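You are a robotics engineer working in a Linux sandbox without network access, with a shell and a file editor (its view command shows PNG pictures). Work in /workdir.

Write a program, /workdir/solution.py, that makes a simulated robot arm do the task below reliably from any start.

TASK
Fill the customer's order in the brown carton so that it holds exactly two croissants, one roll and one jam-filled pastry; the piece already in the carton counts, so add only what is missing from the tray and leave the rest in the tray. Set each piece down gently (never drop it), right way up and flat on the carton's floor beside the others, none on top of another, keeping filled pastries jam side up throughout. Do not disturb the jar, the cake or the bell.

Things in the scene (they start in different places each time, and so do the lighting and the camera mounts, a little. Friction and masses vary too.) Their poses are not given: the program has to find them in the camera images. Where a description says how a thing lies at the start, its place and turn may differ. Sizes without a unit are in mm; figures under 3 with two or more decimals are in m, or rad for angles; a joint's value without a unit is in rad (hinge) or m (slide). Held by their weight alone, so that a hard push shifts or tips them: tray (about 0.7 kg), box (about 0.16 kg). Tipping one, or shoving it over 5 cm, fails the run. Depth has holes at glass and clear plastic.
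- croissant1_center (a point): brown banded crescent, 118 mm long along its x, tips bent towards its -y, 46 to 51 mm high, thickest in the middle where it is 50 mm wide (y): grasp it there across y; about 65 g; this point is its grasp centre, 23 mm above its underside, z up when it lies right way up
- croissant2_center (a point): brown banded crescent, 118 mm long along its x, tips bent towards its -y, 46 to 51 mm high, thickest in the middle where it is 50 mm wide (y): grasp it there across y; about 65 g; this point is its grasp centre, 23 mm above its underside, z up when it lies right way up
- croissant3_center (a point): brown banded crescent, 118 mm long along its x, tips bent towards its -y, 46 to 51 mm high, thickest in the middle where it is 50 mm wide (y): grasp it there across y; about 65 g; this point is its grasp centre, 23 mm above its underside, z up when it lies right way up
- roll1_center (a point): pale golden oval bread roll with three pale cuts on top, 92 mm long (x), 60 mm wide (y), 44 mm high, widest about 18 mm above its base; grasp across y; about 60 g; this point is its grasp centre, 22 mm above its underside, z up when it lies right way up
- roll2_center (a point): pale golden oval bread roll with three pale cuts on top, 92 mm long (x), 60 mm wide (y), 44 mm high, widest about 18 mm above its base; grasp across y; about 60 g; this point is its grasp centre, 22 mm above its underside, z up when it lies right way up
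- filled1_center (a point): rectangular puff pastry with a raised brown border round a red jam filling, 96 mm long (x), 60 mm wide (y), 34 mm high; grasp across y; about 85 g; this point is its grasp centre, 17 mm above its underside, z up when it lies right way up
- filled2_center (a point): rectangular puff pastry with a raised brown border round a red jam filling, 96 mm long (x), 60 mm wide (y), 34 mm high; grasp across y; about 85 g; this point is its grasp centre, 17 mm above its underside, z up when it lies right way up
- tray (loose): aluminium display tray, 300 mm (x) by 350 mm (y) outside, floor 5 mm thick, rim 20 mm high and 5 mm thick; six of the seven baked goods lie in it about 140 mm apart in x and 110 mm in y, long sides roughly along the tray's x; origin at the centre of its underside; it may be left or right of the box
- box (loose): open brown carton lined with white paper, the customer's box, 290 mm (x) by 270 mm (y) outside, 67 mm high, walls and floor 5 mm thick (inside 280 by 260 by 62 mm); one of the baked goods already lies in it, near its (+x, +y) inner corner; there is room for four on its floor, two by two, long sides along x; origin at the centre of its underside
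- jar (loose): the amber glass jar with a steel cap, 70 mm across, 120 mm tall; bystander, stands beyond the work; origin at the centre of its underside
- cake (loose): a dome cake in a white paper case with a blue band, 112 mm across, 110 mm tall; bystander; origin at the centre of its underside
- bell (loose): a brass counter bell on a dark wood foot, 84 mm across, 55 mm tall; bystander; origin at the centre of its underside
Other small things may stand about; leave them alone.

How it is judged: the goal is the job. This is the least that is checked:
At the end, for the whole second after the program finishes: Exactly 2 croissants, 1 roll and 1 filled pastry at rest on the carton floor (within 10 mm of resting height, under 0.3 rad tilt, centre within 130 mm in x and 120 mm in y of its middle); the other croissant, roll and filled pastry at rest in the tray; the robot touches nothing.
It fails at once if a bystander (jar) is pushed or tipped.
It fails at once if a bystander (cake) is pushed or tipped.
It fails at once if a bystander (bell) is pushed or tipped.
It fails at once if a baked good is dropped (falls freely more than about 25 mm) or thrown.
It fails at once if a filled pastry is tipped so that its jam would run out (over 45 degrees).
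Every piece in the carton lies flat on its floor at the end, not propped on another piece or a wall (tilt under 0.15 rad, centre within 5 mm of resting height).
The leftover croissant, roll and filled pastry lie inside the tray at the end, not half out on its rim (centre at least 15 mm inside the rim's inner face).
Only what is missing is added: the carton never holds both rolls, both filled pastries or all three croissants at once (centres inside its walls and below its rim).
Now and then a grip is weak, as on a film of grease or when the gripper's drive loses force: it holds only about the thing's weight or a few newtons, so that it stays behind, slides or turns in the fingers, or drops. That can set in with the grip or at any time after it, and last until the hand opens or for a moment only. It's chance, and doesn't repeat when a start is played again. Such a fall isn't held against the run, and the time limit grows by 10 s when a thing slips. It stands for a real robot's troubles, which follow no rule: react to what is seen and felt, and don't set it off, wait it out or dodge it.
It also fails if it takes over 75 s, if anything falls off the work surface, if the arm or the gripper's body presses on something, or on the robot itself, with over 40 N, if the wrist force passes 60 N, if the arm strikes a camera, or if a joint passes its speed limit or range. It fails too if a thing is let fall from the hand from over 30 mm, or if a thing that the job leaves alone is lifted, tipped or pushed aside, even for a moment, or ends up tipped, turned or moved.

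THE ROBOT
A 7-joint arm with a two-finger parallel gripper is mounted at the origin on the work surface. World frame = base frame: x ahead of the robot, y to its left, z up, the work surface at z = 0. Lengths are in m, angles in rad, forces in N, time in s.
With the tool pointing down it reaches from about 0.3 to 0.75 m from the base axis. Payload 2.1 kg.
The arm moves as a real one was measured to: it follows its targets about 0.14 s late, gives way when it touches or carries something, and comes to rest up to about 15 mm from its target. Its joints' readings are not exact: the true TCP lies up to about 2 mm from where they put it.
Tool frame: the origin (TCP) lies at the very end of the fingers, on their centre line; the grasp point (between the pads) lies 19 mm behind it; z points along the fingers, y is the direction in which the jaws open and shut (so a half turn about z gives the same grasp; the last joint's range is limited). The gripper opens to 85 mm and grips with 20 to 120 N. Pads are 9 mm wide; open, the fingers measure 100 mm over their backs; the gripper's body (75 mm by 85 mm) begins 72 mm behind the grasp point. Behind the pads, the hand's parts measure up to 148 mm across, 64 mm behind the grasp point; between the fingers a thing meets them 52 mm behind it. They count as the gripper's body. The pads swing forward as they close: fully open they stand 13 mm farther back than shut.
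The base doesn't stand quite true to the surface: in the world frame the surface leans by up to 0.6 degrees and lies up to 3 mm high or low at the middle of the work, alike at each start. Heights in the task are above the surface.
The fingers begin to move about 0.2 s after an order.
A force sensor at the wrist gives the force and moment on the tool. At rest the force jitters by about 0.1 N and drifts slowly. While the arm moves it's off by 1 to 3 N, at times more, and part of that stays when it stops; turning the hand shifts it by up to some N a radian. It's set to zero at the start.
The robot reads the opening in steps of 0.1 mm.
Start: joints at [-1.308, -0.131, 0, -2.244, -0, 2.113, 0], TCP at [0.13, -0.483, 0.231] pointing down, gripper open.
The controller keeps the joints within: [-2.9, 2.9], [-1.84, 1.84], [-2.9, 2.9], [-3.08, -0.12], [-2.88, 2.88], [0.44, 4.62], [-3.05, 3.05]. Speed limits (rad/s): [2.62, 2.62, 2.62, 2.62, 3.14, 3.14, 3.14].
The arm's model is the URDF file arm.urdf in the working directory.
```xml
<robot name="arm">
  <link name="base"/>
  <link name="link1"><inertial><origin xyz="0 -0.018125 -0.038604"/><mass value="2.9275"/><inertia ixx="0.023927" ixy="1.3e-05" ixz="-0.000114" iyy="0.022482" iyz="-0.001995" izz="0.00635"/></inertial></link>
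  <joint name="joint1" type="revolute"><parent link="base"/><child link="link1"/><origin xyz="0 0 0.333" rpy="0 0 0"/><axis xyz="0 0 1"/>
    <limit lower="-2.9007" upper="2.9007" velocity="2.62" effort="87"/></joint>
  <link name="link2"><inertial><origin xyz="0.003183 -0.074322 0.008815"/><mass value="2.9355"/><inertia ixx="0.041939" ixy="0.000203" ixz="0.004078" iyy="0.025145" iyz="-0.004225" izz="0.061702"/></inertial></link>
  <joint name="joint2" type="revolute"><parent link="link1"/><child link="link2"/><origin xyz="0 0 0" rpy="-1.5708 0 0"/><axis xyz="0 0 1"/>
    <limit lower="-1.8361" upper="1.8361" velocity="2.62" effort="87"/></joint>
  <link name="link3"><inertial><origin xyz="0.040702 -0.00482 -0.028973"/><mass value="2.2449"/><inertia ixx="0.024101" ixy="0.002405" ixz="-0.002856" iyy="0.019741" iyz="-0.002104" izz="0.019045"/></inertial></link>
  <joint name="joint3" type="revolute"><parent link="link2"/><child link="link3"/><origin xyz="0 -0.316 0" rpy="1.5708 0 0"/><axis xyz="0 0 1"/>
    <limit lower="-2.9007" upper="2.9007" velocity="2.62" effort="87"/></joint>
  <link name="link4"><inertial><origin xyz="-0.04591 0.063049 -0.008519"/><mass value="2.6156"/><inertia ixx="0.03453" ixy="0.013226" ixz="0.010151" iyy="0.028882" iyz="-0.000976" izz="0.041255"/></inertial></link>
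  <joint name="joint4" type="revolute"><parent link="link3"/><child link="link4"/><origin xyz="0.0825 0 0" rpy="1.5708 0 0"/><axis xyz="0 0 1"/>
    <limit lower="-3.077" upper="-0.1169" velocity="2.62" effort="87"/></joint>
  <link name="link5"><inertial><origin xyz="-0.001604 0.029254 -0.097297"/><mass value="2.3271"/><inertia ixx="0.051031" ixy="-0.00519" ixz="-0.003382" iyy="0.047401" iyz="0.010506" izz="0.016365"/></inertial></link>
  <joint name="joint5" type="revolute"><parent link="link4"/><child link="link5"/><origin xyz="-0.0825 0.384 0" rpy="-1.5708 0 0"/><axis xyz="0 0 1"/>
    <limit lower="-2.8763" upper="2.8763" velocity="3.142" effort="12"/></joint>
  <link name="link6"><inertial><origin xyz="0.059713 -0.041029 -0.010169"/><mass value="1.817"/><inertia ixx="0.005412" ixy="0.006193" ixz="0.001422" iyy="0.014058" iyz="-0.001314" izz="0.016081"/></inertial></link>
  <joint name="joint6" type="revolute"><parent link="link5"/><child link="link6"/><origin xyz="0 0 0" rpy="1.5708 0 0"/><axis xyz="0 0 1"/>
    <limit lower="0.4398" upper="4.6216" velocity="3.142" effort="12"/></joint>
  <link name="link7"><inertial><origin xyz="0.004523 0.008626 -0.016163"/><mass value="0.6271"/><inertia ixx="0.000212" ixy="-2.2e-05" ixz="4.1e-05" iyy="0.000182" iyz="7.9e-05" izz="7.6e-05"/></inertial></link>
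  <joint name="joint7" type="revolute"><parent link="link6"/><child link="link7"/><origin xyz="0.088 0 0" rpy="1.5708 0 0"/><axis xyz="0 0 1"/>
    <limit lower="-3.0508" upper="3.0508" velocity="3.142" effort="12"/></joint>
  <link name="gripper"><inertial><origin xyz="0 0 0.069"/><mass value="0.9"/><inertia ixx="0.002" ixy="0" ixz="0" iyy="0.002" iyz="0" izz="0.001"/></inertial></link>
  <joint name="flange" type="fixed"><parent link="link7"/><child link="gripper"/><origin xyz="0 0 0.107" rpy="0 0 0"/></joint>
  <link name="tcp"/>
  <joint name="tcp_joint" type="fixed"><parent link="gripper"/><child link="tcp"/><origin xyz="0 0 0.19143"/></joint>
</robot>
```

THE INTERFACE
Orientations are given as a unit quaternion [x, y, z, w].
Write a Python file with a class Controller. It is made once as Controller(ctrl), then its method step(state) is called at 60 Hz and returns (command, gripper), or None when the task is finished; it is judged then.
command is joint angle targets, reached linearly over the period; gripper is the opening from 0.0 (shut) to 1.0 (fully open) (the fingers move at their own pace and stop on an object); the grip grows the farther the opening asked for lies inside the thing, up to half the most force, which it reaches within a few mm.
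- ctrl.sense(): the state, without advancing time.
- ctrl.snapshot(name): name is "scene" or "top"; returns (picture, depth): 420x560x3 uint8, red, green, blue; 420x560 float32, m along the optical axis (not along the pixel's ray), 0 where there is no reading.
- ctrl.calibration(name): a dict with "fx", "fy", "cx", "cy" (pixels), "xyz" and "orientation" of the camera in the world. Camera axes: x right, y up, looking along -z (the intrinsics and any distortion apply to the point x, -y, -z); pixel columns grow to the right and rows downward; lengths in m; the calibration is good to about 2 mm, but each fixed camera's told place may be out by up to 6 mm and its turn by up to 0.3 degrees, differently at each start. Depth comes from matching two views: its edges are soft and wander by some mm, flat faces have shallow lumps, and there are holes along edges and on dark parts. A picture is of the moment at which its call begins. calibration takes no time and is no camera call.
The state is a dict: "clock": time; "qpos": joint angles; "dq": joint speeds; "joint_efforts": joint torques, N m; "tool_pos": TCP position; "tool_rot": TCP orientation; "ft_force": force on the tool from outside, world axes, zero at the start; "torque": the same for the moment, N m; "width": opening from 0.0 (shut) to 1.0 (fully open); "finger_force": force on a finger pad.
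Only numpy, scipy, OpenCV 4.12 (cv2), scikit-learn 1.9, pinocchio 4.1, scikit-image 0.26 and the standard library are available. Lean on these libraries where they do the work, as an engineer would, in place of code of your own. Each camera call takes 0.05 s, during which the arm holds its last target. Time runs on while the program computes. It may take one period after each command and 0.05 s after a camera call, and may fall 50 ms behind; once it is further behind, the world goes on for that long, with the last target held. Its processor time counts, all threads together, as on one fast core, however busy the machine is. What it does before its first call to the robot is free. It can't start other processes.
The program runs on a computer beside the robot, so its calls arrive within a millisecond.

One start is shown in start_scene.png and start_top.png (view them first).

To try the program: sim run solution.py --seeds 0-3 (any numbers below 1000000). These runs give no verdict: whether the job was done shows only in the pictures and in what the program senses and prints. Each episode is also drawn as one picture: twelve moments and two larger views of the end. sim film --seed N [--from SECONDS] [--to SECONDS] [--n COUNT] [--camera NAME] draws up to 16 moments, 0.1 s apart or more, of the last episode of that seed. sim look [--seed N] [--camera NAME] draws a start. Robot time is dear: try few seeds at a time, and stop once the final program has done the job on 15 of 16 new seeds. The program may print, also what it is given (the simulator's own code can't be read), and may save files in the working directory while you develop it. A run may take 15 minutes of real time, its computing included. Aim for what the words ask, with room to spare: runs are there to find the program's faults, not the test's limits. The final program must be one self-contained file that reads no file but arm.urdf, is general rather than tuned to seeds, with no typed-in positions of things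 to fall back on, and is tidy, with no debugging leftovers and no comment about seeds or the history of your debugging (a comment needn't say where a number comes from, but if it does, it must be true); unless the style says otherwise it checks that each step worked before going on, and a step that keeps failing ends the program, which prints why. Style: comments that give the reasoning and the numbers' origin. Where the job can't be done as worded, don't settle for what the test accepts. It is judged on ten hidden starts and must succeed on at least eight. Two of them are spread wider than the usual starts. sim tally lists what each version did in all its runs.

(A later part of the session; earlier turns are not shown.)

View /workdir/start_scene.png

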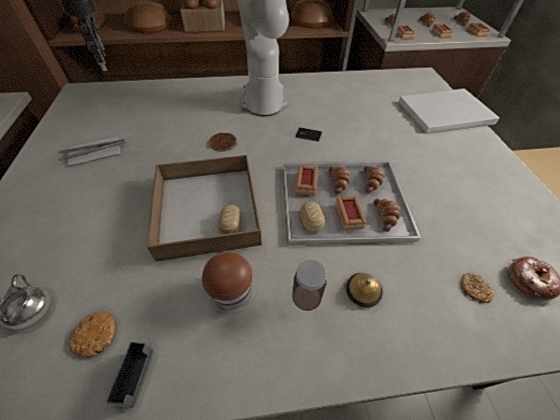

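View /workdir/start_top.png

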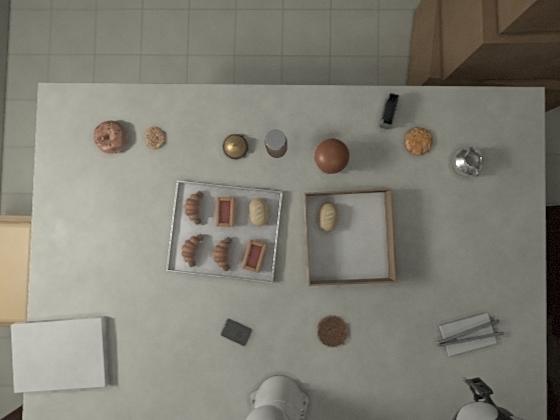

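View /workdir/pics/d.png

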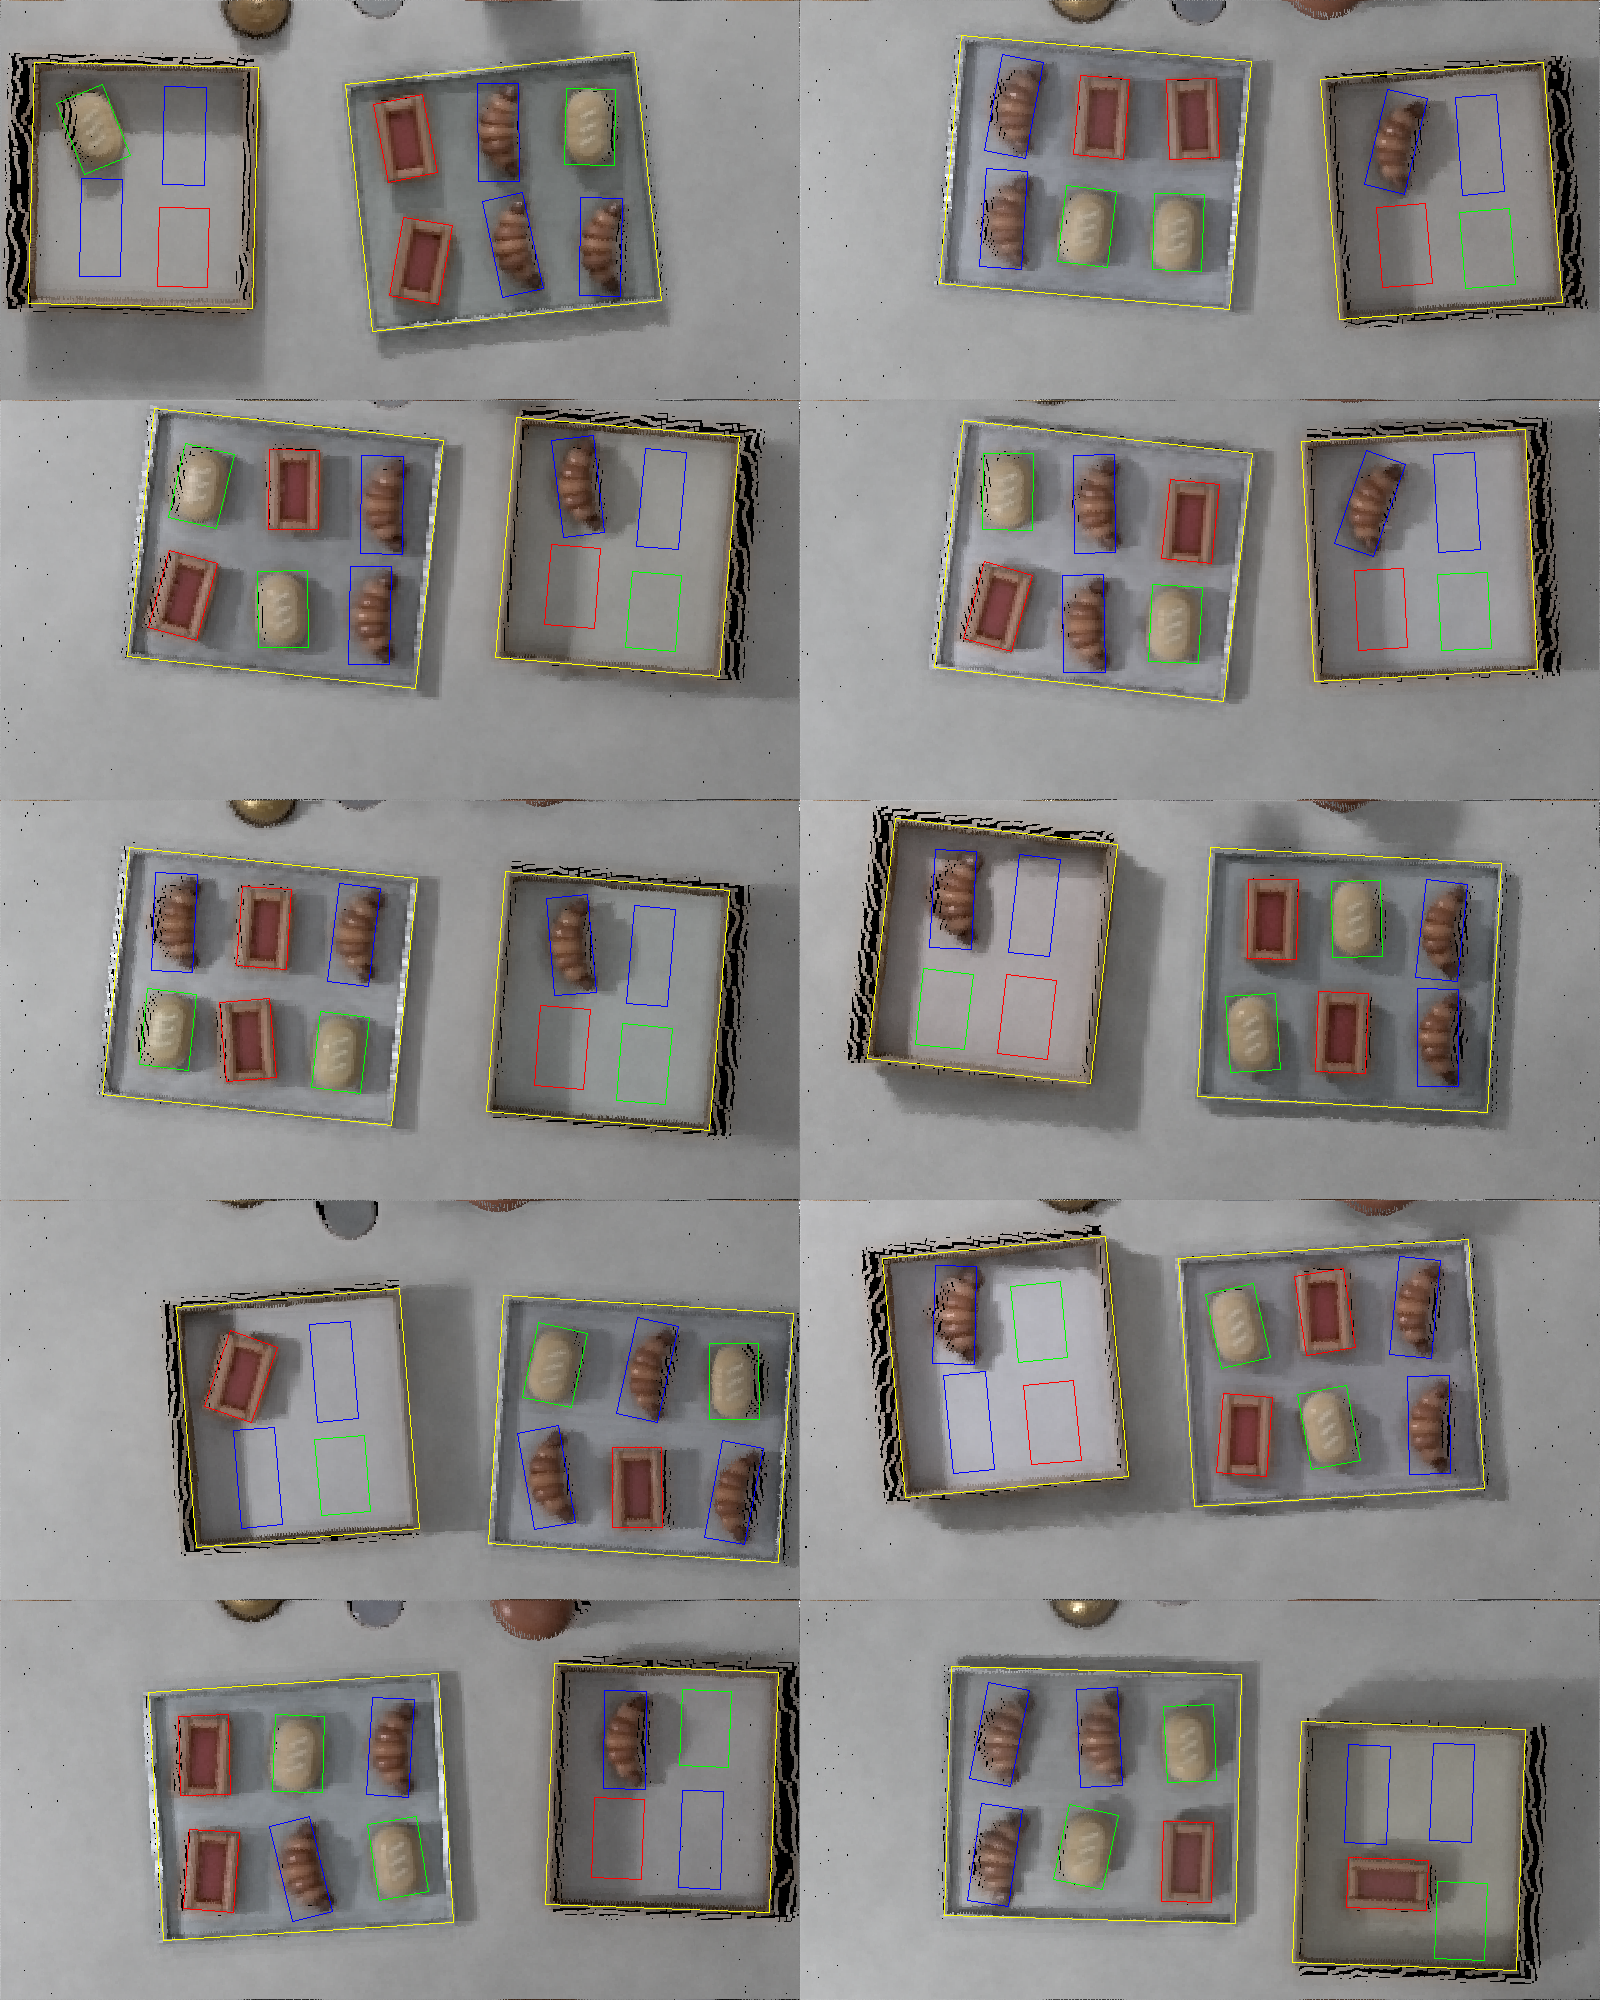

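```bash
cd /workdir; cat > dev/go.sh <<'E'
cat solution.py dev/wrap.py > dev/logged.py; sim run dev/logged.py --seeds $1 $2
E
time sh dev/go.sh 0; ls pics
cat > dev/plot.py <<'E'
import sys,pickle,numpy as np,cv2
L=pickle.load(open(sys.argv[1],'rb'))['log'];a,b=float(sys.argv[2]),float(sys.argv[3]);L=L[(L[:,0]>=a)&(L[:,0]<=b)]
lag=np.r_[np.zeros(8,int),np.arange(len(L)-8)]
P=[('z act/ref',np.c_[L[:,3],L[:,6]]*1e3),('err xyz vs lagged',(L[:,1:4]-L[lag,4:7])*1e3),('force',L[:,9:12]),('width,ff,jaws',L[:,12:15]),('trim mrad',L[:,29:36]*1e3),('qerr mrad',(L[:,15:22]-L[lag,22:29])*1e3),('torque',L[:,36:39]*100)]
W,H=1700,230;o=[];C=[(0,0,255),(0,150,0),(255,0,0),(0,160,200),(200,0,200),(200,200,0),(0,0,0)]
for n,Y in P:
    im=np.full((H,W,3),255,np.uint8);lo,hi=Y.min(),Y.max()+1e-6;X=lambda t:(t-a)/(b-a)*(W-60)+55;Z=lambda y:H-10-(y-lo)/(hi-lo)*(H-25)
    for t in np.arange(np.ceil(a),b): cv2.line(im,(int(X(t)),0),(int(X(t)),H),(220,)*3);cv2.putText(im,'%d'%t,(int(X(t)),H-2),0,.4,(0,0,0))
    for y in np.linspace(lo,hi,5).tolist()+[0]: cv2.line(im,(50,int(Z(y))),(W,int(Z(y))),(150 if y==0 else 230,)*3);cv2.putText(im,'%.1f'%y,(0,int(Z(y))),0,.4,(0,0,0))
    for i in range(Y.shape[1]): cv2.polylines(im,[np.c_[X(L[:,0]),Z(Y[:,i])].astype(np.int32)],False,C[i],1,cv2.LINE_AA)
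    cv2.putText(im,n,(60,12),0,.5,(0,0,0));o.append(im)
cv2.imwrite('pics/p.png',np.vstack(o))
E
python dev/plot.py data/r524618.pkl 0 23
```

View /workdir/pics/p.png

```text
seed 0: ran (38.56 s, 0.79 s of it while the program computed)
  peaks (forces smoothed over 0.04 s; joint_speed as a share of its limit): {'wrist_N': 12.7, 'joint_speed': 0.75}
  printed:
      0.0 s: roll 0.014 0.085 0.017 [ 0.51175755 -0.31985611  0.05369787]
      3.6 s: hover
      5.4 s: down False
      6.0 s: closed
      8.3 s: over
     10.2 s: creep
     11.1 s: touch True 0.0008
     11.6 s: open
     13.1 s: croissant 0.025 0.085 0.018 [ 0.63742774 -0.30725447  0.0503174 ]
       roll      carton xy  511 -318 yaw  0.02 pitch -0.02 bank -0.01 under  8.0 w 57 ends  16 dome  4.7 pale 0.90 jam 0.00 up flat
     15.9 s: hover
     17.7 s: down False
     18.3 s: closed
     21.4 s: over
     23.2 s: creep
     24.2 s: touch True -0.0001
     24.6 s: open
     26.3 s: filled 0.015 0.085 0.018 [ 0.51886356 -0.21933202  0.05034988]
       croissant carton xy  635 -310 yaw  0.12 pitch  0.09 bank  0.07 under  6.7 w 51 ends  31 dome 12.0 pale 0.73 jam 0.00 up flat
     28.9 s: hover
     30.3 s: down False
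     30.8 s: closed
     32.4 s: over
     34.2 s: creep
     35.0 s: touch True -0.0013
     35.5 s: open
     37.0 s: the order is complete
       filled    carton xy  515 -221 yaw  0.06 pitch -0.02 bank -0.07 under  4.7 w 60 ends  -1 dome -2.4 pale 0.77 jam 0.25 up flat
    data/r524618.pkl
seed 0 drawn, picture: /workdir/pics/film_13_0.png
1 run
all.png
d.png
film_13_0.png

real	1m50.364s
user	0m0.087s
sys	0m0.025s
```

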